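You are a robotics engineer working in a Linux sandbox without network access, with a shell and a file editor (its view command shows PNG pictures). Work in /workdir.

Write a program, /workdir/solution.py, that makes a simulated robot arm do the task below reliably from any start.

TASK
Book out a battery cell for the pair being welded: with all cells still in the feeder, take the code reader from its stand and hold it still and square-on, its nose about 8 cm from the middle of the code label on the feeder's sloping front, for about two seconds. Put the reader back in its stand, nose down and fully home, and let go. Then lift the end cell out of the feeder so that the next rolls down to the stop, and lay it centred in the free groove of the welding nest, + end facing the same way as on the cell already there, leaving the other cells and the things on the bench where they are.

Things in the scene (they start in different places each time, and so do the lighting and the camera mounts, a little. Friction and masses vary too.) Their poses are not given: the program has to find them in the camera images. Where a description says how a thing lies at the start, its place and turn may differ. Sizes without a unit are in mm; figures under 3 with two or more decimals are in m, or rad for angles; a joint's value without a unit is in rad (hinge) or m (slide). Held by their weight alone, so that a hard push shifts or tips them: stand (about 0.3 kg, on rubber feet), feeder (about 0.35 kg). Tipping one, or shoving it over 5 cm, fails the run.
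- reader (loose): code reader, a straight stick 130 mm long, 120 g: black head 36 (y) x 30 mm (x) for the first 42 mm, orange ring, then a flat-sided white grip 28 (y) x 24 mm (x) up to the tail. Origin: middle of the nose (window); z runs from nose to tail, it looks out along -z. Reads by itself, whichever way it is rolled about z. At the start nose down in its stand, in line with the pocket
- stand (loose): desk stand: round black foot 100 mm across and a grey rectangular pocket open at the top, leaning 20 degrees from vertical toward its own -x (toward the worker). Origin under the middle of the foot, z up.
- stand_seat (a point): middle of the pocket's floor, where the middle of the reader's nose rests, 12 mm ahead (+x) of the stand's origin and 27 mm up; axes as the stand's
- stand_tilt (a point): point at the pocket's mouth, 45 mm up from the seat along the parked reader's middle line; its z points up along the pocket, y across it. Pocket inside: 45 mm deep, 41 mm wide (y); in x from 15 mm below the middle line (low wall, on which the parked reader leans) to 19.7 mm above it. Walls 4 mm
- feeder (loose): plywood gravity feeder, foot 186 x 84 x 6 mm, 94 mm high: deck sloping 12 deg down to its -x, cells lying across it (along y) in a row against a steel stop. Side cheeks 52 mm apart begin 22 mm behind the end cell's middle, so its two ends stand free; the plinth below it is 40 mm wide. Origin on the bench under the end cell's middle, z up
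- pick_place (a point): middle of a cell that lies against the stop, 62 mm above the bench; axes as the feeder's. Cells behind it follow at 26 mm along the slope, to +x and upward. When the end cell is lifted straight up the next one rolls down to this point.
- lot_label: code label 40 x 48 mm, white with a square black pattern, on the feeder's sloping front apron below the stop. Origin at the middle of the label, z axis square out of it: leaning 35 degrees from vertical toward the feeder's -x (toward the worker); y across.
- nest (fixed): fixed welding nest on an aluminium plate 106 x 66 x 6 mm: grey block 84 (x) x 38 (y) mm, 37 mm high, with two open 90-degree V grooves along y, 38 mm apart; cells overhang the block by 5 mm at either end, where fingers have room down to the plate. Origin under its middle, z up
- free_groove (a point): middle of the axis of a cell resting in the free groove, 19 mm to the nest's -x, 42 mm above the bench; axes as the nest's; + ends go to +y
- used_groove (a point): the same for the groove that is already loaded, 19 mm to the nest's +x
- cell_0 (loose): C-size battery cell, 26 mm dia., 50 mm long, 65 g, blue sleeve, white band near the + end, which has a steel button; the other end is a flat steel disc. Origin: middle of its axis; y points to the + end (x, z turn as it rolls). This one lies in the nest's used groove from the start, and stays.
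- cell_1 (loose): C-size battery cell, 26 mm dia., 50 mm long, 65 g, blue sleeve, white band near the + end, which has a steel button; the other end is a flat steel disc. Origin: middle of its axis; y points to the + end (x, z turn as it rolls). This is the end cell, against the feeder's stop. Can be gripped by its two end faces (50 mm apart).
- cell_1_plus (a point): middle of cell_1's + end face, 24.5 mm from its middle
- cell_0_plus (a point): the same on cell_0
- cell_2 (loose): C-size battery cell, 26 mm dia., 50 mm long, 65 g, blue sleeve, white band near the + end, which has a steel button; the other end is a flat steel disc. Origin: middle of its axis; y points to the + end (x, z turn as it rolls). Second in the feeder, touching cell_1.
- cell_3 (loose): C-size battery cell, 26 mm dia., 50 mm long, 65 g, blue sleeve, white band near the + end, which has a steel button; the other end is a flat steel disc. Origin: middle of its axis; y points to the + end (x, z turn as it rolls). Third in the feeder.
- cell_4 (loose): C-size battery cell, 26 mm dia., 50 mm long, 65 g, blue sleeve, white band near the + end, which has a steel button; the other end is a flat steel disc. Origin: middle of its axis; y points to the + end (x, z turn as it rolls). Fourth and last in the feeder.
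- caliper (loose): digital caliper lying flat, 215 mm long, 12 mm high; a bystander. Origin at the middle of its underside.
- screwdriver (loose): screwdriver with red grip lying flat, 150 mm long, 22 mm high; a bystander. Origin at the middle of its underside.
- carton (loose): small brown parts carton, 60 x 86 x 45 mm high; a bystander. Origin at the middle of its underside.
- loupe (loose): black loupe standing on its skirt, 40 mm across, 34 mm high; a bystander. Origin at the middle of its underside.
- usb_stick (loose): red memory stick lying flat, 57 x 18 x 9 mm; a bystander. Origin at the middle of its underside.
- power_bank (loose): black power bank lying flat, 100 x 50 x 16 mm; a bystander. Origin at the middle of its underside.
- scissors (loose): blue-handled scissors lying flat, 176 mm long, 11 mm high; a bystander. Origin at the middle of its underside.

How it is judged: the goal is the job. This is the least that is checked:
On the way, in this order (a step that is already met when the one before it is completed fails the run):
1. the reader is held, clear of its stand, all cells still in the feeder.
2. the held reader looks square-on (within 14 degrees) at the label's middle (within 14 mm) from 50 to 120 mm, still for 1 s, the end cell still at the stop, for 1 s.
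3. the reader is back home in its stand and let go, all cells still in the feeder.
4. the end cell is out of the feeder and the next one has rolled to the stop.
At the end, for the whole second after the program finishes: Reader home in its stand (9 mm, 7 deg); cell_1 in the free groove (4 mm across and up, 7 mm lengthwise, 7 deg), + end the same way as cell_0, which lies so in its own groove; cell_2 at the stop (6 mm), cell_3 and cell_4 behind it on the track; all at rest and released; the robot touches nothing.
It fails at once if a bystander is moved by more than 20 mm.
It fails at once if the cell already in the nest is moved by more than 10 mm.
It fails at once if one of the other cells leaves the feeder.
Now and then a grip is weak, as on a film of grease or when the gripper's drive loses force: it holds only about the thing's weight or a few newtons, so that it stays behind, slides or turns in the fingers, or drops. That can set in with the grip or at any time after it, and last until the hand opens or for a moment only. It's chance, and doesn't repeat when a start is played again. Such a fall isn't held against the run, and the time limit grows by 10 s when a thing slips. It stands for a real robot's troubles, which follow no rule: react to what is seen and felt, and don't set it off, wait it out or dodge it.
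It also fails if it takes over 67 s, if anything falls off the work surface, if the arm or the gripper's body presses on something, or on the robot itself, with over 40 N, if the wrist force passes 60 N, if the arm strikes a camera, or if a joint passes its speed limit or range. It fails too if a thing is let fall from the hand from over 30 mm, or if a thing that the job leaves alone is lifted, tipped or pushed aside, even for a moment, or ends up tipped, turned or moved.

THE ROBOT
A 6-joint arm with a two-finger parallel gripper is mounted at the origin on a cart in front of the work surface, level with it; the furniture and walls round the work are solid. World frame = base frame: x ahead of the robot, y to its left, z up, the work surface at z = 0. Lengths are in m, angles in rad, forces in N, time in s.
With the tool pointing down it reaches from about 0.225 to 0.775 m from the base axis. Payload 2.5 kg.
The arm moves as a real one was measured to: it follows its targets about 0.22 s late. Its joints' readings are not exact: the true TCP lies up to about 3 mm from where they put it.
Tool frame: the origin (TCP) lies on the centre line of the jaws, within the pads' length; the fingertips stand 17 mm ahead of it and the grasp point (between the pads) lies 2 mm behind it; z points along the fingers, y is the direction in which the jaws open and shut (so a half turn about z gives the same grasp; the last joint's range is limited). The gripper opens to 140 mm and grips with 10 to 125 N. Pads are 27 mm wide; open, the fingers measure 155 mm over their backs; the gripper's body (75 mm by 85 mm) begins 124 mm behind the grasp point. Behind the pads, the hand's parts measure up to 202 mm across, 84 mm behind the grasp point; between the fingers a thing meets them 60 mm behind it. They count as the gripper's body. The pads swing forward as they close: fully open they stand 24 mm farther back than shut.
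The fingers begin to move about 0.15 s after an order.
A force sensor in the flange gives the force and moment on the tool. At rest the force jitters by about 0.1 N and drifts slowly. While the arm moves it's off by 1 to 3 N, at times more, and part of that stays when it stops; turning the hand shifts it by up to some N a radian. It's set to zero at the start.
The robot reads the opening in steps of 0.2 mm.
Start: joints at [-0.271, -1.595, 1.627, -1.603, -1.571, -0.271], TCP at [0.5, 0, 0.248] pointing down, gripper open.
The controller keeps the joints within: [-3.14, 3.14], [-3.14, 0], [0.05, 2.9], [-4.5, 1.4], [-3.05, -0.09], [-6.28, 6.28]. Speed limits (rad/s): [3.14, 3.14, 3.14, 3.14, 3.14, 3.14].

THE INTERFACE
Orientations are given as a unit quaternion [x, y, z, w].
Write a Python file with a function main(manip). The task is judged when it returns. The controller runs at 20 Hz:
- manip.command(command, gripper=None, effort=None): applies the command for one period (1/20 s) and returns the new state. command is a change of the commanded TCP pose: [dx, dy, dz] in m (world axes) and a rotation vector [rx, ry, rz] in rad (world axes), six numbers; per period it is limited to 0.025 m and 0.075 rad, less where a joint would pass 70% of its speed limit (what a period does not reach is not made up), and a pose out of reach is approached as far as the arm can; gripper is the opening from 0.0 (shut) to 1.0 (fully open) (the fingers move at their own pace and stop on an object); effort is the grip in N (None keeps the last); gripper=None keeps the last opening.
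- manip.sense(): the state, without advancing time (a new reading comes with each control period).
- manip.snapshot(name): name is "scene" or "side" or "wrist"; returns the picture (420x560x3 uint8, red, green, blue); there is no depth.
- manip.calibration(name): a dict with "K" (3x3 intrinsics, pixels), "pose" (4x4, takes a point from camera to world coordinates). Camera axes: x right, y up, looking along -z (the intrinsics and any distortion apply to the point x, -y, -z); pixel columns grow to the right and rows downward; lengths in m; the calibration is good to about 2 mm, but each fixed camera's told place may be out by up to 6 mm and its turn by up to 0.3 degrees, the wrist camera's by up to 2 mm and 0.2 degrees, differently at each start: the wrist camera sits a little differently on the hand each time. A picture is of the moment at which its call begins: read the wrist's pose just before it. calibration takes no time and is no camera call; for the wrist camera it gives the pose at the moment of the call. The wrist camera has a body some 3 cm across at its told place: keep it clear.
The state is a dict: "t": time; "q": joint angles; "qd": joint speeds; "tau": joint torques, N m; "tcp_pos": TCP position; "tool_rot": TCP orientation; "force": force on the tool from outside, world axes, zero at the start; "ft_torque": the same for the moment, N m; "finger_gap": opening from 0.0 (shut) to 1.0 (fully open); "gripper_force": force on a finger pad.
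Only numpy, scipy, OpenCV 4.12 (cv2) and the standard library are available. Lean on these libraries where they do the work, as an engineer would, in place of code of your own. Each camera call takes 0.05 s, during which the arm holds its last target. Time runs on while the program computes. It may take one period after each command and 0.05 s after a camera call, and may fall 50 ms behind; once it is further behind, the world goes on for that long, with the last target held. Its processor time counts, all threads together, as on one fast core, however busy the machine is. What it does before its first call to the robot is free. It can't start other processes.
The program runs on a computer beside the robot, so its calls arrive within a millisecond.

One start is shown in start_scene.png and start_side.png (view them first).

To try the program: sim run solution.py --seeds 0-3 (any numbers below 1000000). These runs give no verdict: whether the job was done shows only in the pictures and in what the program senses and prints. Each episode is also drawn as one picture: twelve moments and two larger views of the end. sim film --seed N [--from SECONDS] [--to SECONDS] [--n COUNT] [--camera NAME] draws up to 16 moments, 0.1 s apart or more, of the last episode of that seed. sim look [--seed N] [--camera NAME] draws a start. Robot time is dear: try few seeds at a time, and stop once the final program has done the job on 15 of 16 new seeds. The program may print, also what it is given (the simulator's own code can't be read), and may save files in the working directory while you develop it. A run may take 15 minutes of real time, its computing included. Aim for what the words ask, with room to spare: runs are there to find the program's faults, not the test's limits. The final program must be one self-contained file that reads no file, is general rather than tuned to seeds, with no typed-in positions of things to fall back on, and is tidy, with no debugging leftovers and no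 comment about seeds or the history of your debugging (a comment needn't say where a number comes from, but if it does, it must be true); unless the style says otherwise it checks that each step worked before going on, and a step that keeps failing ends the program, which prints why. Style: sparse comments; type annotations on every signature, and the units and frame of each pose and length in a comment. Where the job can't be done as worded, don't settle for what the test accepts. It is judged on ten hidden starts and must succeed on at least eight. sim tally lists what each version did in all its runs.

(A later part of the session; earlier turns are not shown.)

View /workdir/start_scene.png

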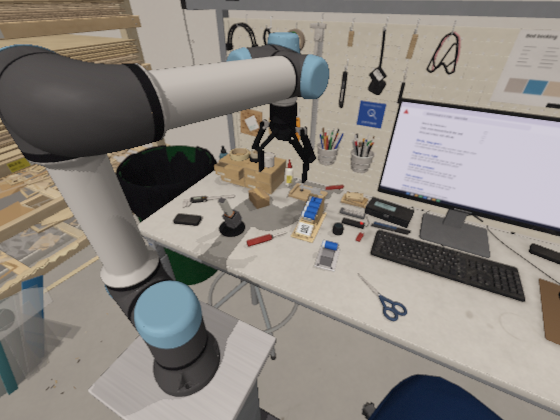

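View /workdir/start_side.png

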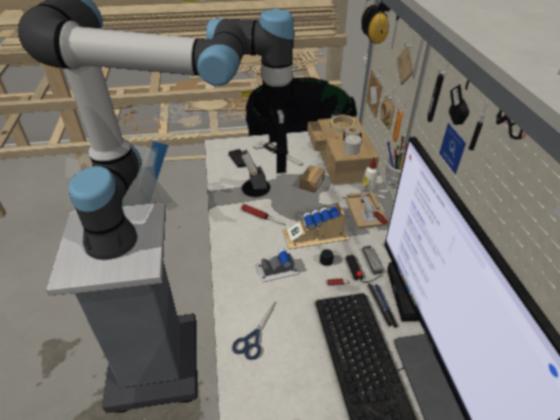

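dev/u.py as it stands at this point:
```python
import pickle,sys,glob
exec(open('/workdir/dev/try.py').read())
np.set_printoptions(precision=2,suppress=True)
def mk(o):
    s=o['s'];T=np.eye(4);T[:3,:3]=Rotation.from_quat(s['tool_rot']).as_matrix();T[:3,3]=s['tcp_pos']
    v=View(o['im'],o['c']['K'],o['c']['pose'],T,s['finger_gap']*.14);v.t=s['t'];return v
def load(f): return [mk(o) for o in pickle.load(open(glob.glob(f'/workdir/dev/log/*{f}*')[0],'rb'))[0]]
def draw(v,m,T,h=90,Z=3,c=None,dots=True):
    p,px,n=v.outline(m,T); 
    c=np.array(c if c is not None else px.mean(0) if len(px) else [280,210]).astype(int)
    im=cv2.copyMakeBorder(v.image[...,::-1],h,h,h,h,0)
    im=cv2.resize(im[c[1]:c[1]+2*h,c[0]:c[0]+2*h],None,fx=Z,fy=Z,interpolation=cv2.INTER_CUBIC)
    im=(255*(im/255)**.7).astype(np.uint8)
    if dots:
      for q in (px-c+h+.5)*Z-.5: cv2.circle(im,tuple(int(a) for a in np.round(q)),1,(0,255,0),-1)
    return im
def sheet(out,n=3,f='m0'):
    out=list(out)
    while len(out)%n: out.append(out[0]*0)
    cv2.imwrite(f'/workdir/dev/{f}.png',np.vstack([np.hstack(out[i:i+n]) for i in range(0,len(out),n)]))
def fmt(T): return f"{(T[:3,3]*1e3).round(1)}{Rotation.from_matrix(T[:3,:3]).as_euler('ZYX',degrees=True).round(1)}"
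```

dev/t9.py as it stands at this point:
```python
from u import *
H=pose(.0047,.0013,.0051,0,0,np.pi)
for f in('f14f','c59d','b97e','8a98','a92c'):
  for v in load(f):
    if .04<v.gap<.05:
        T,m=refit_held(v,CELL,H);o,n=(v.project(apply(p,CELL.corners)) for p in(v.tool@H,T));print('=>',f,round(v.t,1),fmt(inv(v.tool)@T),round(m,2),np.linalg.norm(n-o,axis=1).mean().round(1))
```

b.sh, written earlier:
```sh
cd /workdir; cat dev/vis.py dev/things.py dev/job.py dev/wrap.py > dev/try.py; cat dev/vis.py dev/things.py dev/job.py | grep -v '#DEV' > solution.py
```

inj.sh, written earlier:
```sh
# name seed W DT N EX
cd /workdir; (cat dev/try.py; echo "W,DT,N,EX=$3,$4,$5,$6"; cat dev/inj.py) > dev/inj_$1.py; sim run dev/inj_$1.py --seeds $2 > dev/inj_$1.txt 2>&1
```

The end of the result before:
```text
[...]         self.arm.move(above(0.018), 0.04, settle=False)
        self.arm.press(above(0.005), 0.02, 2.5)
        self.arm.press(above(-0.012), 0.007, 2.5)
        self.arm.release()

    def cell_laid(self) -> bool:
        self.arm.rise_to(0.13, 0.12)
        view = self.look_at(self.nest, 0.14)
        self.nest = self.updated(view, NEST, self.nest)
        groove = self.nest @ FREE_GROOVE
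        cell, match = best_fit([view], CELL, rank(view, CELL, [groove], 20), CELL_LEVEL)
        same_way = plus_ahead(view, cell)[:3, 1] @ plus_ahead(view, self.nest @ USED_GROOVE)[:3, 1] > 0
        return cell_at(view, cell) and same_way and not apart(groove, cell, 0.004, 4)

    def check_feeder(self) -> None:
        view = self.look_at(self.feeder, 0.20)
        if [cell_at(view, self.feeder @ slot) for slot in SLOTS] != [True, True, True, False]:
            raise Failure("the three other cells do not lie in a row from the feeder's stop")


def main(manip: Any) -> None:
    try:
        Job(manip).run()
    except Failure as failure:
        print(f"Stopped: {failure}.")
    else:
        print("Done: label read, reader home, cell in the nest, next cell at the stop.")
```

```bash
cd /workdir; cat > dev/t9.py <<'E'
from u import *
V=load('4a19');fe=find_feeder(V[2])[0]
out=[]
for v in [v for v in V if v.t>31]:
    im=draw(v,CELL,fe@SLOTS[1],h=90,dots=False);cv2.putText(im,f'{v.t:.1f}',(5,25),0,.8,(0,255,0),2);out.append(im)
sheet(out[:16],4)
E
python3 dev/t9.py
```

View /workdir/dev/m0.png

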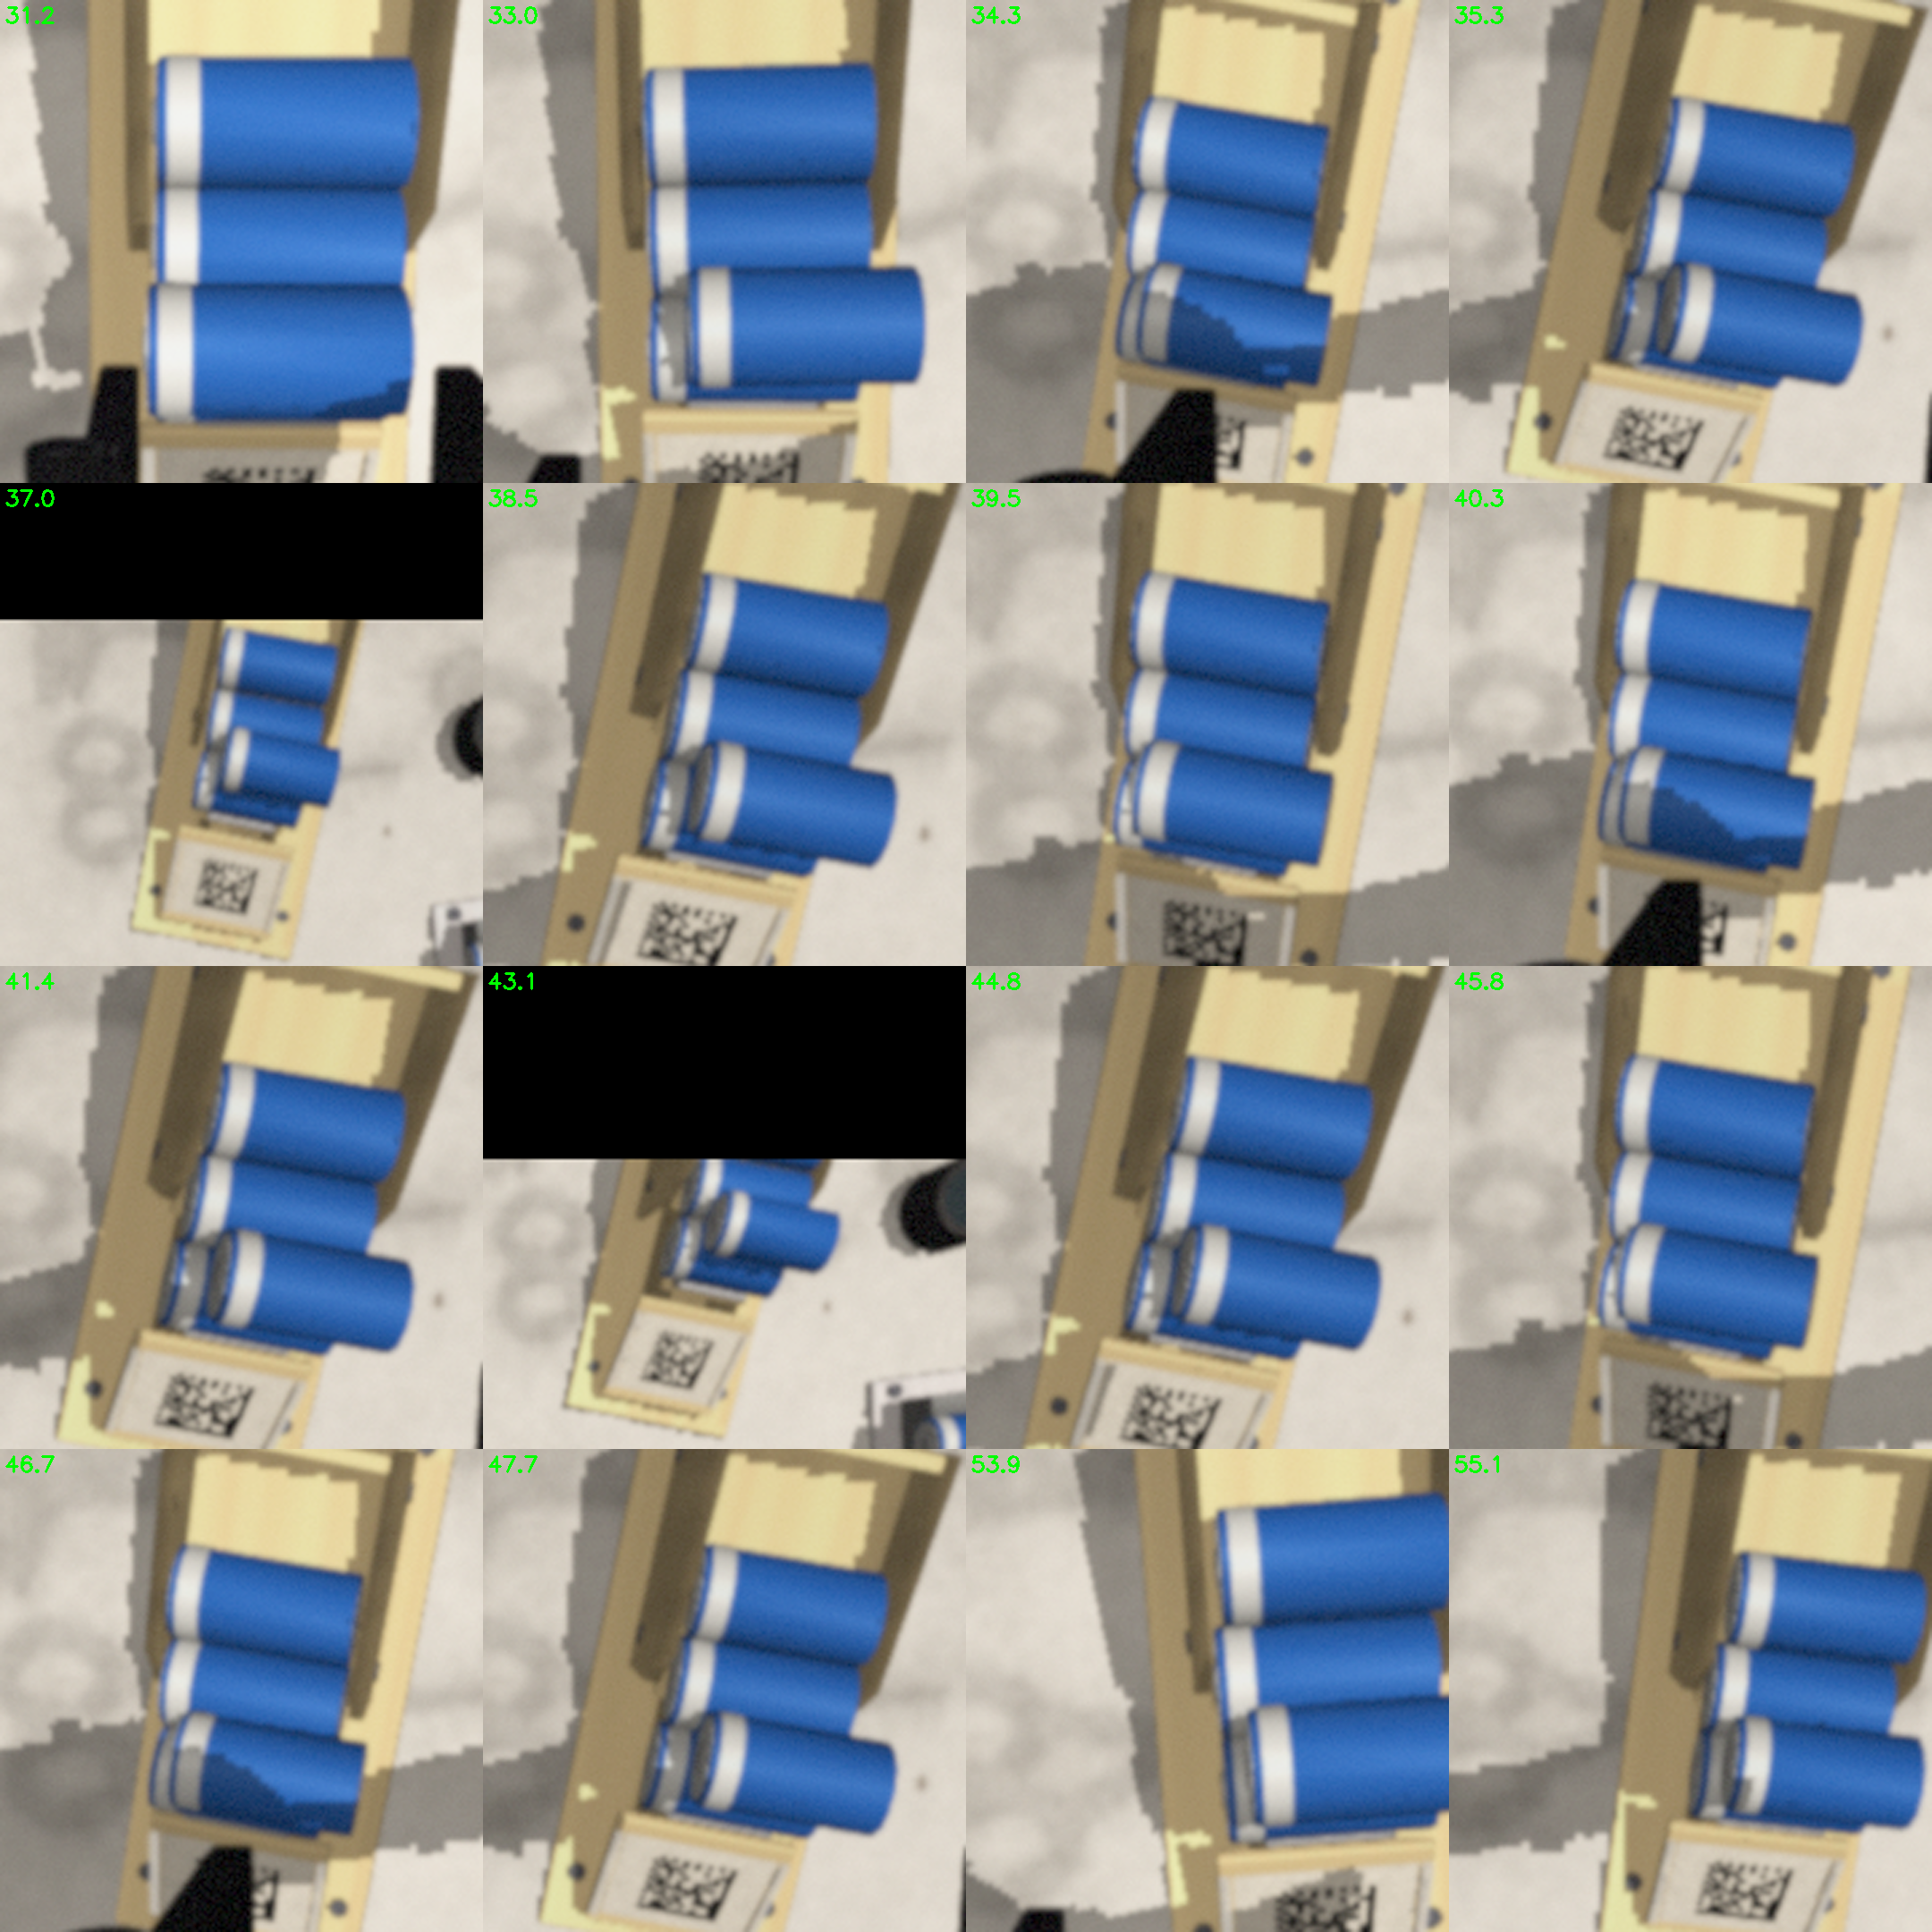

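```bash
cd /workdir; cat dev/vis.py dev/things.py; cat dev/b.sh dev/inj.sh; cat dev/u.py
```

```bash
cd /workdir; sed -n 1,330p dev/job.py
```

```bash
cd /workdir; sed -n 331,800p dev/job.py
```

```text
"""Book out a battery cell: read the feeder's label, park the reader, lay the end cell in the nest.

Things are found by colour in the wrist camera and located by fitting edge models to the picture.
Poses are 4x4 matrices in m and rad; the frame is named where each is defined.
"""
from functools import cached_property, partial
from typing import Any, Callable, Optional, Sequence

import cv2
import numpy as np
from scipy.spatial import ConvexHull
from scipy.spatial.transform import Rotation

Array = np.ndarray
Fit = tuple[Array, float]  # world pose (m) and how well the edges match there (0 to 1)
MM = 1e-3


# ---------------------------------------------------------------- geometry

def pose(x: float = 0.0, y: float = 0.0, z: float = 0.0,
         yaw: float = 0.0, pitch: float = 0.0, roll: float = 0.0) -> Array:
    """4x4 pose; m and rad, in the parent frame."""
    out = np.eye(4)
    out[:3, :3] = Rotation.from_euler("ZYX", [yaw, pitch, roll]).as_matrix()
    out[:3, 3] = x, y, z
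    return out


def twist(step: Array) -> Array:
    """4x4 pose from a shift (m) and a rotation vector (rad), both in the parent frame."""
    out = np.eye(4)
    out[:3, :3] = cv2.Rodrigues(np.asarray(step[3:], float))[0]
    out[:3, 3] = step[:3]
    return out


def inv(frame: Array) -> Array:
    return np.linalg.inv(frame)


def apply(frame: Array, points: Any) -> Array:
    """Points (m) of `frame`, given in its parent frame."""
    return np.asarray(points) @ frame[:3, :3].T + frame[:3, 3]


def turn(a: Array, b: Array) -> Array:
    """Rotation vector (rad, parent frame) that takes pose a's axes to pose b's."""
    return Rotation.from_matrix(b[:3, :3] @ a[:3, :3].T).as_rotvec()


def norm(vector: Any) -> float:
    return float(np.linalg.norm(vector))


def apart(a: Array, b: Array, distance: float, degrees: float) -> bool:
    """Whether two poses of one frame differ by more than `distance` (m) or `degrees`."""
    return norm(a[:3, 3] - b[:3, 3]) > distance or norm(turn(a, b)) > np.radians(degrees)


def heading(frame: Array) -> float:
    """Direction (rad, about world z) of a world pose's x axis, read off its y axis."""
    return float(np.arctan2(-frame[0, 1], frame[1, 1]))


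# ---------------------------------------------------------------- edge models

def box(x: Sequence[float], y: Sequence[float], z: Sequence[float], bevel: float = 0.0) -> Array:
    """Corners (m) of a box given by its ranges in mm; `bevel` (mm) rounds the edges along z."""
    if bevel:
        outline = [(x[i] + bevel * (1 - 2 * i) * (1 - np.cos(a)), y[j] + bevel * (1 - 2 * j) * (1 - np.sin(a)))
                   for i in (0, 1) for j in (0, 1) for a in np.radians((0, 30, 60, 90))]
    else:
        outline = [(a, b) for a in x for b in y]
    return np.array([(a, b, c) for a, b in outline for c in z]) * MM


def pebble(x: float, y: float, z: Sequence[float], radius: float) -> Array:
    """Corners (m) of a box rounded all over; half-widths, z range and `radius` in mm."""
    return np.vstack([box((inset - x, x - inset), (inset - y, y - inset), (z[0] + end, z[1] - end), radius - inset)
                      for angle in np.radians((0, 30, 60, 80))
                      for inset, end in [radius * (1 - np.array([np.cos(angle), np.sin(angle)]))]])


def drum(radius: float, z: Sequence[float], x: float = 0.0, y: float = 0.0, sides: int = 28) -> Array:
    """Corners (m) of a cylinder along z; arguments in mm."""
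    angles = np.arange(sides) * 2 * np.pi / sides
    return np.array([(x + radius * np.cos(a), y + radius * np.sin(a), h) for a in angles for h in z]) * MM


class Model:
    """Convex solids (m, in the thing's own frame) with sample points along their edges."""

    def __init__(self, solids: Sequence[Array], screens: Sequence[Array] = ()) -> None:
        """`screens` hide edges but have none of their own."""
        self.corners = np.vstack(solids)
        rows = []
        for corners in solids:
            hull = ConvexHull(corners)
            for face, others in enumerate(hull.neighbors):
                for k, other in enumerate(others):
                    first, second = hull.equations[face, :3], hull.equations[other, :3]
                    if other < face or first @ second > 0.9999:
                        continue
                    a, b = corners[np.delete(hull.simplices[face], k)]
                    length = norm(b - a)
                    count = round(length / (3.5 * MM) + 0.15)
                    rows += [(a + (b - a) * (i + 0.5) / count, (b - a) / length, first, second)
                             for i in range(count)]
        self.points, self.tangents, self.first, self.second = np.array(rows).transpose(1, 0, 2)
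        self.sharp = (self.first * self.second).sum(1) < 0.75
        self.planes = [np.unique(ConvexHull(c).equations.round(7), axis=0) for c in [*solids, *screens]]

    def edges(self, eye: Array) -> tuple[Array, Array]:
        """Edge points and tangents seen from `eye` (m, model frame)."""
        sight = eye - self.points
        a, b = (sight * self.first).sum(1) > 0, (sight * self.second).sum(1) > 0
        keep = (a != b) | (a & b & self.sharp)
        keep[keep] = ~self.hides(self.points[keep], eye)
        return self.points[keep], self.tangents[keep]

    def hides(self, points: Array, eye: Array) -> Array:
        """Which points are hidden from `eye` (both m, model frame)."""
        hidden = np.zeros(len(points), bool)
        for planes in self.planes:
            height = points @ planes[:, :3].T + planes[:, 3] + 0.15 * MM
            rate = (eye - points) @ planes[:, :3].T + 1e-12
            cross = -height / rate
            hidden |= np.where(rate < 0, cross, 0).max(1) < np.where(rate > 0, cross, 1).min(1)
        return hidden


class View:
    """One wrist picture. `camera` and `tool` are poses in the world (m); `gap` is the opening (m)."""

    def __init__(self, image: Array, intrinsics: Array, camera: Array, tool: Array, gap: float) -> None:
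        self.image, self.intrinsics, self.tool, self.gap = image, intrinsics, tool, gap
        self.camera = camera @ np.diag([1.0, -1.0, -1.0, 1.0])
        self.eye = camera[:3, 3]
        self.hsv = cv2.cvtColor(image, cv2.COLOR_RGB2HSV)
        self.blind = np.zeros(image.shape[:2], np.uint8)
        self.screens: list[tuple[Model, Array]] = []  # things that may hide others, with their world poses (m)
        mix = np.array([[0.33, 0.34, 0.33], [0.8, -0.8, 0.0], [0.4, 0.4, -0.8]], np.float32)
        self.tones = cv2.GaussianBlur(image.astype(np.float32), (0, 0), 0.6) @ mix.T

    @cached_property
    def edge_maps(self) -> Array:
        """Edge strength (0 to 1) for eight directions, widened to forgive a small miss."""
        dx, dy = (cv2.Sobel(self.tones, cv2.CV_32F, a, 1 - a) / 4 for a in (1, 0))
        xx, xy, yy = (np.einsum("ijk,ijk->ij", a, b) for a, b in ((dx, dx), (dx, dy), (dy, dy)))
        total = xx + yy + 1e-3
        strength = np.sqrt(total) / (np.sqrt(total) + 8 + 0.15 * cv2.blur(self.tones[..., 0], (7, 7)))
        maps = []
        for angle in np.arange(8) * np.pi / 8:
            c, s = float(np.cos(angle)), float(np.sin(angle))
            share = (c * c * xx + 2 * c * s * xy + s * s * yy) / total
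            maps.append(cv2.GaussianBlur(strength * share * share * share, (0, 0), 1.0))
        return np.array(maps)

    @cached_property
    def blue(self) -> Array:
        return cv2.inRange(self.hsv, (100, 130, 20), (125, 255, 255))

    @cached_property
    def orange(self) -> Array:
        return cv2.inRange(self.hsv, (7, 175, 45), (14, 255, 255))

    @cached_property
    def pale_orange(self) -> Array:
        return cv2.inRange(self.hsv, (7, 120, 45), (13, 255, 255))

    @cached_property
    def littered(self) -> Array:
        """Where the picture is too coloured or too dark to be bare bench."""
        return (self.hsv[..., 1] > 110) | (self.hsv[..., 2] < 0.25 * np.percentile(self.hsv[..., 2], 70))

    def project(self, points: Array) -> Array:
        """Pixels of world points (m)."""
        image = ((points - self.eye) @ self.camera[:3, :3]) @ self.intrinsics.T
        return image[..., :2] / np.maximum(image[..., 2:], 1e-3)

    def lift(self, pixels: Array, height: float) -> Array:
        """World points (m) at which pixels meet the level plane at `height` (m)."""
        rays = np.c_[pixels, np.ones(len(pixels))] @ inv(self.intrinsics).T @ self.camera[:3, :3].T
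        return self.eye + rays * (height - self.eye[2]) / rays[:, 2:]

    def cover(self, model: Model, frame: Array) -> Array:
        """Mask of the picture that a thing at a world pose (m) covers, with a small margin."""
        hull = cv2.convexHull(self.project(apply(frame, model.corners)).clip(-2000, 2000).astype(np.int32))
        return cv2.polylines(cv2.fillConvexPoly(np.zeros_like(self.blind), hull, 255), [hull], True, 255, 5)

    def ignore(self, model: Model, frame: Array) -> None:
        """From now on leave out what a thing at a world pose (m) covers."""
        self.blind |= self.cover(model, frame)

    def shows(self, points: Array) -> Array:
        """Which world points (m) lie in the picture and are not behind the hand."""
        pixels = self.project(points)
        clear = ((pixels > 5) & (pixels < np.array(self.image.shape[1::-1]) - 6)).all(1)
        clear[clear] = self.blind[pixels[clear, 1].astype(int), pixels[clear, 0].astype(int)] == 0
        local, eye = apply(inv(self.tool), points), apply(inv(self.tool), self.eye)
        tip = 0.020 - 0.024 * (self.gap / 0.14) ** 2  # m, tool z
        for side in np.linspace(-0.015, 0.015, 5):  # m, tool x across the fingers
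            share = (side - eye[0]) / (local[:, 0] - eye[0] - 1e-9)
            hit = eye + share[:, None] * (local - eye)
            inner = np.interp(hit[:, 2], (-0.126, -0.06), (0.012, self.gap / 2))  # m, tool y of the fingers' insides
            finger = (hit[:, 2] < tip) & ((hit[:, 1] > inner + 0.003) | (hit[:, 1] < -inner))
            clear &= ~((share > 0) & (share < 1) & (finger | (hit[:, 2] < -0.126)))
        for model, frame in self.screens:
            clear &= ~model.hides(apply(inv(frame), points), apply(inv(frame), self.eye))
        return clear

    def outline(self, model: Model, frame: Array) -> tuple[Array, Array, Array]:
        """Visible edge points (m, model frame), their pixels and image normals, for a world pose."""
        points, tangents = model.edges(apply(inv(frame), self.eye))
        keep = self.shows(apply(frame, points))
        points, tangents = points[keep], tangents[keep]
        pixels = self.project(apply(frame, points))
        along = self.project(apply(frame, points + MM * tangents)) - pixels
        along /= np.linalg.norm(along, axis=1, keepdims=True) + 1e-9
        return points, pixels, along[:, ::-1] * [-1, 1]

    def contrast(self, pixels: Array, normals: Array, offsets: Array) -> Array:
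        """Edge strength (0 to 1) at half-pixel `offsets` along each normal."""
        steps = np.r_[offsets[0] - 1, offsets[0] - 0.5, offsets, offsets[-1] + 0.5, offsets[-1] + 1]
        grid = pixels[:, None] + steps[None, :, None] * normals[:, None]
        along = normals[:, None, ::-1] * [1, -1]
        profile = sum(cv2.remap(self.tones, (grid + k * along).astype(np.float32), None, cv2.INTER_LINEAR)
                      for k in (-1.2, 0, 1.2)) / 3
        slope = np.linalg.norm(profile[:, 4:] - profile[:, :-4], axis=2)
        return slope / (slope + 5 + 0.1 * profile[:, :, 0].mean(1, keepdims=True))


def find_edges(view: View, pixels: Array, normals: Array, reach: float) -> tuple[Array, Array]:
    """Offset (pixels along the normal) and strength of the likeliest edge near each pixel."""
    offsets = np.arange(-reach - 0.5, reach + 0.6, 0.5)
    strength = view.contrast(pixels, normals, offsets)
    left, mid, right = strength[:, :-2], strength[:, 1:-1], strength[:, 2:]
    merit = np.where((mid >= left) & (mid > right), mid, 0) ** 2 * np.exp(-(offsets[1:-1] / reach) ** 2)
    at = np.arange(len(pixels)), merit.argmax(1)
    bend = np.minimum(left[at] + right[at] - 2 * mid[at], -1e-6)
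    fine = np.clip(0.25 * (left[at] - right[at]) / bend, -0.25, 0.25)
    return offsets[1:-1][at[1]] + fine, np.where(merit[at] > 0, mid[at], 0)


# Freedom of a fit: shifts (m) and turns (rad) in the model's frame.
ON_BENCH = np.array([0.02, 0.02, 0, 0, 0, 0.3])
READER_FREE = np.array([0.02, 0.02, 0.02, 0.1, 0.1, 0.05])
CELL_FREE = np.array([0.02, 0.02, 0.02, 0.1, 0, 0.2])
CELL_LEVEL = np.array([0.02, 0.02, 0.001, 0.01, 0, 0.2])


def refine(views: Sequence[View], model: Model, start: Array, freedom: Array = ON_BENCH,
           reaches: Sequence[float] = (5, 4, 3, 2, 2)) -> Fit:
    """Pull a world pose (m) onto the pictures' edges, seeking them within `reaches` pixels in turn."""
    axes = np.diag(freedom)[freedom > 0]
    amounts, match = np.zeros(len(axes)), 0.0
    for reach in reaches:
        frame = start @ twist(amounts @ axes)
        nudged = [start @ twist(amounts @ axes + 0.01 * axis) for axis in axes]
        rows = []
        for view in views:
            points, pixels, normals = view.outline(model, frame)
            if len(points) >= 12:
                slopes = [((view.project(apply(f, points)) - pixels) * normals).sum(1) / 0.01 for f in nudged]
                rows.append(np.column_stack([*find_edges(view, pixels, normals, reach), *slopes]))
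        if not rows:
            return start, 0.0
        table = np.vstack(rows)
        offsets, strength, slopes = table[:, 0], table[:, 1], table[:, 2:]
        step = np.zeros(len(axes))
        for scale in (reach, 0.5 * reach, 0.3 * reach, 0.3 * reach):
            weights = 0.3 * strength ** 2 / (1 + ((offsets - slopes @ step) / scale) ** 2)
            weighted = slopes.T * weights
            step = np.linalg.solve(weighted @ slopes + np.eye(len(axes)), weighted @ offsets - amounts)
        amounts += step
        match = float(np.mean(strength * np.exp(-0.5 * (offsets - slopes @ step) ** 2)))
    return start @ twist(amounts @ axes), match


def rank(view: View, model: Model, guesses: Sequence[Array], span: int, across: int = 99) -> list[Array]:
    """Slide each world pose (m) level to its best place within `span` pixels (`across` sideways); best first."""
    across = min(span, across)
    shifts = np.mgrid[-across:across + 1:2, -span:span + 1:2].reshape(2, -1).T
    height, width = view.image.shape[:2]
    ranked = []
    for guess in guesses:
        points, pixels, normals = view.outline(model, guess)
        if len(points) < 20:
            continue
        bins = np.round(np.arctan2(normals[:, 1], normals[:, 0]) * 8 / np.pi).astype(int) % 8
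        at = np.round(pixels).astype(int)[:, None] + shifts
        hits = view.edge_maps[bins[:, None], at[..., 1].clip(0, height - 1), at[..., 0].clip(0, width - 1)]
        scores = hits.sum(0) / (len(points) + 40)
        middle = apply(guess, points.mean(0))
        moved = view.lift(view.project(middle) + shifts[None, scores.argmax()], middle[2])[0]
        ranked.append((scores.max(), pose(*(moved - middle)) @ guess))
    return [guess for _, guess in sorted(ranked, key=lambda entry: -entry[0])]


def best_fit(views: Sequence[View], model: Model, starts: Sequence[Array], freedom: Array = ON_BENCH) -> Fit:
    return max((refine(views, model, start, freedom) for start in starts),
               key=lambda fit: fit[1], default=(np.eye(4), 0.0))


# ---------------------------------------------------------------- the things

FLOOR = pose(0.012, 0, 0.027, pitch=np.radians(-20))  # middle of the pocket's floor; m, stand frame
SEAT = FLOOR @ pose(-0.001)  # reader at home, flush with the low wall; m, stand frame
LABEL = pose(-0.042, 0, 0.0305, pitch=np.radians(-35))  # m, feeder frame
SLOTS = [pose(0, 0, 0.062, pitch=np.radians(-12)) @ pose(0.026 * i, pitch=np.radians(12))
         for i in range(4)]  # the row of cells; m, feeder frame
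FREE_GROOVE, USED_GROOVE = pose(-0.019, 0, 0.042), pose(0.019, 0, 0.042)  # m, nest frame
DOWN = pose(roll=np.pi)  # tool pointing along -z of a frame, camera on its +x side
ABOUT = pose(yaw=np.pi)  # half a turn about a frame's own z


def placed(frame: Array, solids: Sequence[Array]) -> list[Array]:
    return [apply(frame, corners) for corners in solids]


# Solids: mm, each in its thing's own frame.
CELL_SOLIDS = placed(pose(roll=-np.pi / 2), [drum(13, (-24.5, 24), sides=20), drum(13.1, (16, 22.3), sides=20)])
HEAD_SOLIDS = [pebble(15, 18, (0, 41), 5.5)]
GRIP_SOLIDS = [pebble(12, 14, (39, 131.5), 6), box((-13, 13), (-15, 15), (48.5, 52.5), 2.5),
               box((-10.5, 10.5), (-12.5, 12.5), (130.7, 131)),
               box((12.7, 13), (-6.5, 6.5), (55, 77.5)), box((-13, -12.7), (-6.5, 6.5), (55, 77.5))]
STAND_SOLIDS = [drum(50, (0, 4), sides=48),
                *placed(FLOOR, [box((-19, 23.7), (-24.5, 24.5), (-3, 45)), box((-15, 19.7), (-20.5, 20.5), (45, 45.1))])]
FEEDER_SOLIDS = [box((-70.5, 115.5), (-42, 42), (5.5, 6)), drum(3.5, (6.5, 7), -50, 33, 8), drum(3.5, (6.5, 7), -50, -33, 8),
                 *placed(LABEL, [box((-13.5, 13.5), (-13.5, 13.5), (0, 0.1)), box((-20, 20), (-24, 24), (-0.1, 0)),
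                                 box((-26, 27), (-28, 28), (-0.6, -0.5))])]
FEEDER_SCREENS = [box((-20, 115), (-20, 20), (6, 45)), box((22, 115), (26, 32), (6, 72)), box((22, 115), (-32, -26), (6, 72))]
NEST_SOLIDS = [box((-53, 53), (-33, 33), (0, 6)), *placed(USED_GROOVE, CELL_SOLIDS),
               *[drum(3.5, (6.5, 7), x, y, 8) for x in (-46.5, 46.5) for y in (-22, 22)]]
NEST_SOLIDS += [MM * np.array([(x, y, z) for x, z in profile for y in (-19, 19)]) for profile in (
    [(-42, 6), (-19, 6), (-19, 23.6), (-32.4, 37), (-42, 37)],
    [(-19, 6), (19, 6), (19, 23.6), (5.6, 37), (-5.6, 37), (-19, 23.6)],
    [(42, 6), (19, 6), (19, 23.6), (32.4, 37), (42, 37)])]

CELL = Model(CELL_SOLIDS)
READER = Model(HEAD_SOLIDS + GRIP_SOLIDS)
STAND = Model(STAND_SOLIDS)
PARKED = Model(STAND_SOLIDS + placed(SEAT, GRIP_SOLIDS))
FEEDER = Model(FEEDER_SOLIDS + [s for slot in SLOTS for s in placed(slot, CELL_SOLIDS)], FEEDER_SCREENS)
NEST = Model(NEST_SOLIDS)


def blobs(view: View, mask: Array, height: float) -> list[tuple[Array, float, float]]:
    """Middle (m, world), area (mm^2) and long direction (rad) of each patch, taken to lie at `height` (m)."""
    solid = cv2.morphologyEx(mask & ~view.blind, cv2.MORPH_CLOSE, np.ones((3, 3), np.uint8))
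    count, labels = cv2.connectedComponents(solid)
    rows, columns = np.nonzero(labels)
    points, owner = view.lift(np.c_[columns, rows], height), labels[rows, columns]
    found = []
    for label in range(1, count):
        patch = points[owner == label]
        if len(patch) >= 8:
            axis = np.linalg.eigh(np.cov(patch[:, :2].T))[1][:, 1]
            area = len(patch) * ((view.eye[2] - height) / view.intrinsics[0, 0] / MM) ** 2
            found.append((patch.mean(0), area, float(np.arctan2(axis[1], axis[0]))))
    return sorted(found, key=lambda blob: -blob[1])


def share_of(view: View, mask: Array, points: Array) -> float:
    """Share of the visible world points (m) that fall on the mask."""
    at = np.round(view.project(points[view.shows(points)])).astype(int)
    return float(np.mean(mask[at[:, 1], at[:, 0]] > 0)) if len(at) else 0.0


def sleeve(view: View, cell: Array, along: Sequence[float], spread: float = 0.5) -> float:
    """How blue (0 to 1) a cell at a world pose (m) looks `along` its axis (m), `spread` (rad) to either side."""
    axis = cell[:3, 1]
    facing = view.eye - cell[:3, 3]
    facing -= axis * (facing @ axis)
    facing /= norm(facing)
    points = [cell[:3, 3] + a * axis + 0.013 * (np.cos(b) * facing + np.sin(b) * np.cross(axis, facing))
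              for a in along for b in np.linspace(-spread, spread, 5)]
    return share_of(view, view.blue, np.array(points))


def cell_at(view: View, cell: Array) -> bool:
    """Whether a cell shows at a world pose (m)."""
    return sleeve(view, cell, (-0.013, -0.007, 0, 0.007, 0.013)) > 0.75


def plus_ahead(view: View, cell: Array) -> Array:
    """The cell's world pose (m), turned if need be so that y points to the white band."""
    band = np.array([0.0175, 0.019, 0.0205])  # m, cell y
    return cell if sleeve(view, cell, band) <= sleeve(view, cell, -band) else cell @ ABOUT


def whole_cell_at(view: View, cell: Array) -> bool:
    """Whether a world pose (m) shows a cell's full blue width and its white band."""
    return (sleeve(view, cell, (-0.018, -0.01, 0, 0.01), 0.85) > 0.85
            and sleeve(view, cell, (0.018, 0.019, 0.02)) < 0.4)


def ring_at(view: View, reader: Array) -> bool:
    """Whether the orange ring of a reader at a world pose (m) shows."""
    around = [(x, y, z) for x in np.linspace(-13, 13, 7) for y in np.linspace(-15, 15, 7) for z in (48, 51)]
    return share_of(view, view.orange, apply(reader, MM * np.array(around))) > 0.06


def find_feeder(view: View) -> Fit:
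    guesses = [pose(*middle[:2], 0, angle + half + skew) @ pose(-0.038, 0.003)
               for middle, area, angle in blobs(view, view.blue, 0.078)[:2] if area > 1800
               for half in (0, np.pi) for skew in (-0.12, -0.04, 0.04, 0.12)]
    return best_fit([view], FEEDER, rank(view, FEEDER, guesses, 20)[:2])


def find_nest(view: View) -> Fit:
    guesses = [pose(*middle[:2], 0, angle + half + skew) @ pose(-0.019, 0.004)
               for middle, area, angle in blobs(view, view.blue, 0.048)[:4] if 500 < area < 1800
               for half in (-np.pi / 2, np.pi / 2) for skew in np.arange(-3, 4) * 0.08]
    starts = [start for start in rank(view, NEST, guesses, 8) if cell_at(view, start @ USED_GROOVE)]
    return best_fit([view], NEST, starts[:3])


def find_stand(view: View) -> Fit:
    """The stand with the reader in it: an orange ring on dark ground."""
    value = view.hsv[..., 2]
    dark = cv2.blur((value < 0.6 * np.percentile(value, 70)).astype(np.float32), (31, 31))
    rings = [middle for middle, area, _ in blobs(view, view.orange, 0.074)
             if area < 700 and dark[tuple(np.round(view.project(middle)).astype(int)[::-1])] > 0.25]
    guesses = [pose(*middle[:2], 0, yaw) for middle in rings[:2] for yaw in np.radians(np.arange(0, 360, 12))]
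    return best_fit([view], PARKED, rank(view, PARKED, guesses, 16)[:2])


def spot_reader(view: View) -> Fit:
    """A reader lying or leaning anywhere; its distance from the camera is rough."""
    rings = [blob for blob in blobs(view, view.pale_orange, 0.025) if 40 < blob[1] < 700]
    guesses = [pose(*middle, yaw, np.pi / 2 - rise) @ pose(z=-0.05, yaw=roll)
               for middle, _, _ in rings[:2]
               for yaw in np.radians(np.arange(0, 360, 10)) for rise in (0, 0.7) for roll in (0, np.pi / 2)]
    return best_fit([view], READER, rank(view, READER, guesses, 10)[:5], READER_FREE)


def spot_cell(view: View, known: Sequence[Array], perches: Sequence[Array]) -> Fit:
    """A cell other than those at the `known` world poses (m), lying free or near one of the `perches`."""
    others = view.blue.copy()
    for cell in known:
        others &= ~view.cover(CELL, cell)
    guesses = [pose(*middle, angle + half + skew) @ pose(y=0.004)
               for height in (0.013, 0.06) for middle, area, angle in blobs(view, others, height)[:4]
               if 350 < area < 1800 for half in (-np.pi / 2, np.pi / 2) for skew in np.arange(-3, 4) * 0.1]
    perched = [perch @ pose(y=y, yaw=half + skew) for perch in perches for y in (-0.016, 0, 0.016)
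               for half in (0, np.pi) for skew in np.arange(-3, 4) * 0.12]
    taken = view.project(np.vstack([apply(cell, np.outer(np.linspace(-0.02, 0.02, 9), [0, 1, 0])) for cell in known]))
    least = 0.007 * view.intrinsics[0, 0] / view.eye[2]  # pixels

    def new(cell: Array) -> bool:
        return np.linalg.norm(taken - view.project(cell[:3, 3]), axis=1).min() > least

    starts = [start for group in (guesses, perched)
              for start in [cell for cell in rank(view, CELL, group, 12) if new(cell)][:4]]
    fits = [refine([view], CELL, start, CELL_FREE) for start in starts]
    return max((fit for fit in fits if new(fit[0]) and whole_cell_at(view, fit[0])),
               key=lambda fit: fit[1], default=(np.eye(4), 0.0))


def triangulate(first: View, second: View, model: Model, rough: Array, freedom: Array) -> Fit:
    """Fix a `rough` world pose (m) from the first picture along its line of sight with the second."""
    pixel = first.project(rough[None, :3, 3])
    starts = [pose(*(first.lift(pixel, height)[0] - rough[:3, 3])) @ rough for height in np.arange(0.01, 0.12, 0.01)]
    starts.sort(key=lambda start: -refine([second], model, start, ON_BENCH / 4, (5, 3))[1])
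    return best_fit([first, second], model, starts[:3], freedom)


def refit_held(view: View, model: Model, held: Array) -> Fit:
    """Find a thing that may have slid or turned between the pads since it was at `held` (m, tool frame)."""
    across = int(np.abs(held[1, :3]).argmax())
    freedom = np.array([0.01, 0.01, 0.01, 0.003, 0.003, 0.003])
    freedom[across] = 0.001
    if model is READER:
        freedom[3 + across] = 0.1
        slides, pitches, span = np.arange(-0.012, 0.06, 0.008), np.radians(np.arange(-42, 43, 6)), 48
    else:
        slides, pitches, span = np.arange(-0.012, 0.028 - held[2, 3], 0.004), [0.0], 20
    near, match = refine([view], model, view.tool @ held, freedom, (8, 6, 4, 3, 2, 2) if model is READER else (4, 3, 2))
    show('near',(inv(view.tool)@near,match))#DEV
    if match > 0.55:
        return near, match
    guesses = [view.tool @ pose(z=slide, pitch=pitch) @ held for slide in slides for pitch in pitches]
    starts = [inv(view.tool) @ guess for guess in rank(view, model, guesses, span, 4)]
    fits = [refine([view], model, view.tool @ pose(y=held[1, 3] - start[1, 3]) @ start, freedom) for start in starts[:5]]

    def merit(fit: Fit) -> float:
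        count = len(view.outline(model, fit[0])[0])
        return fit[1] * count / (count + 60)

    show('refit',*[(inv(view.tool)@f,m) for f,m in fits])#DEV
    return max([(near, match + 0.03), *fits], key=merit)


def bare_spot(views: Sequence[View], near: Array, avoid: Sequence[Array]) -> Array:
    """An empty place (m, world) on the bench close to `near` and away from the points to `avoid` (m, world)."""
    steps = np.arange(-40, 41) * 0.005
    grid = np.stack(np.meshgrid(near[0] + steps, near[1] + steps, [0.0], indexing="ij"), -1).reshape(-1, 3)
    busy = np.ones(len(grid), np.float32)
    for view in views:
        marks = cv2.dilate((view.littered | (view.edge_maps.max(0) > 0.25)).astype(np.uint8), np.ones((7, 7), np.uint8))
        seen = view.shows(grid)
        at = np.round(view.project(grid[seen])).astype(int)
        busy[seen] = np.minimum(busy[seen], marks[at[:, 1], at[:, 0]])
    cost = 3 * cv2.blur(busy.reshape(len(steps), -1), (13, 13)).ravel() + np.linalg.norm(grid - near * [1, 1, 0], axis=1)
    cost += np.linalg.norm(grid, axis=1) < 0.38
    for point in avoid:
        cost += np.linalg.norm(grid[:, :2] - point[:2], axis=1) < 0.09
    return grid[cost.argmin()]
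cd /workdir; cat dev/vis.py dev/things.py dev/job.py dev/wrap.py > dev/try.py; cat dev/vis.py dev/things.py dev/job.py | grep -v '#DEV' > solution.py
# name seed W DT N EX
cd /workdir; (cat dev/try.py; echo "W,DT,N,EX=$3,$4,$5,$6"; cat dev/inj.py) > dev/inj_$1.py; sim run dev/inj_$1.py --seeds $2 > dev/inj_$1.txt 2>&1
import pickle,sys,glob
exec(open('/workdir/dev/try.py').read())
np.set_printoptions(precision=2,suppress=True)
def mk(o):
    s=o['s'];T=np.eye(4);T[:3,:3]=Rotation.from_quat(s['tool_rot']).as_matrix();T[:3,3]=s['tcp_pos']
    v=View(o['im'],o['c']['K'],o['c']['pose'],T,s['finger_gap']*.14);v.t=s['t'];return v
def load(f): return [mk(o) for o in pickle.load(open(glob.glob(f'/workdir/dev/log/*{f}*')[0],'rb'))[0]]
def draw(v,m,T,h=90,Z=3,c=None,dots=True):
    p,px,n=v.outline(m,T); 
    c=np.array(c if c is not None else px.mean(0) if len(px) else [280,210]).astype(int)
    im=cv2.copyMakeBorder(v.image[...,::-1],h,h,h,h,0)
    im=cv2.resize(im[c[1]:c[1]+2*h,c[0]:c[0]+2*h],None,fx=Z,fy=Z,interpolation=cv2.INTER_CUBIC)
    im=(255*(im/255)**.7).astype(np.uint8)
    if dots:
      for q in (px-c+h+.5)*Z-.5: cv2.circle(im,tuple(int(a) for a in np.round(q)),1,(0,255,0),-1)
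    return im
def sheet(out,n=3,f='m0'):
    out=list(out)
    while len(out)%n: out.append(out[0]*0)
    cv2.imwrite(f'/workdir/dev/{f}.png',np.vstack([np.hstack(out[i:i+n]) for i in range(0,len(out),n)]))
def fmt(T): return f"{(T[:3,3]*1e3).round(1)}{Rotation.from_matrix(T[:3,:3]).as_euler('ZYX',degrees=True).round(1)}"
```

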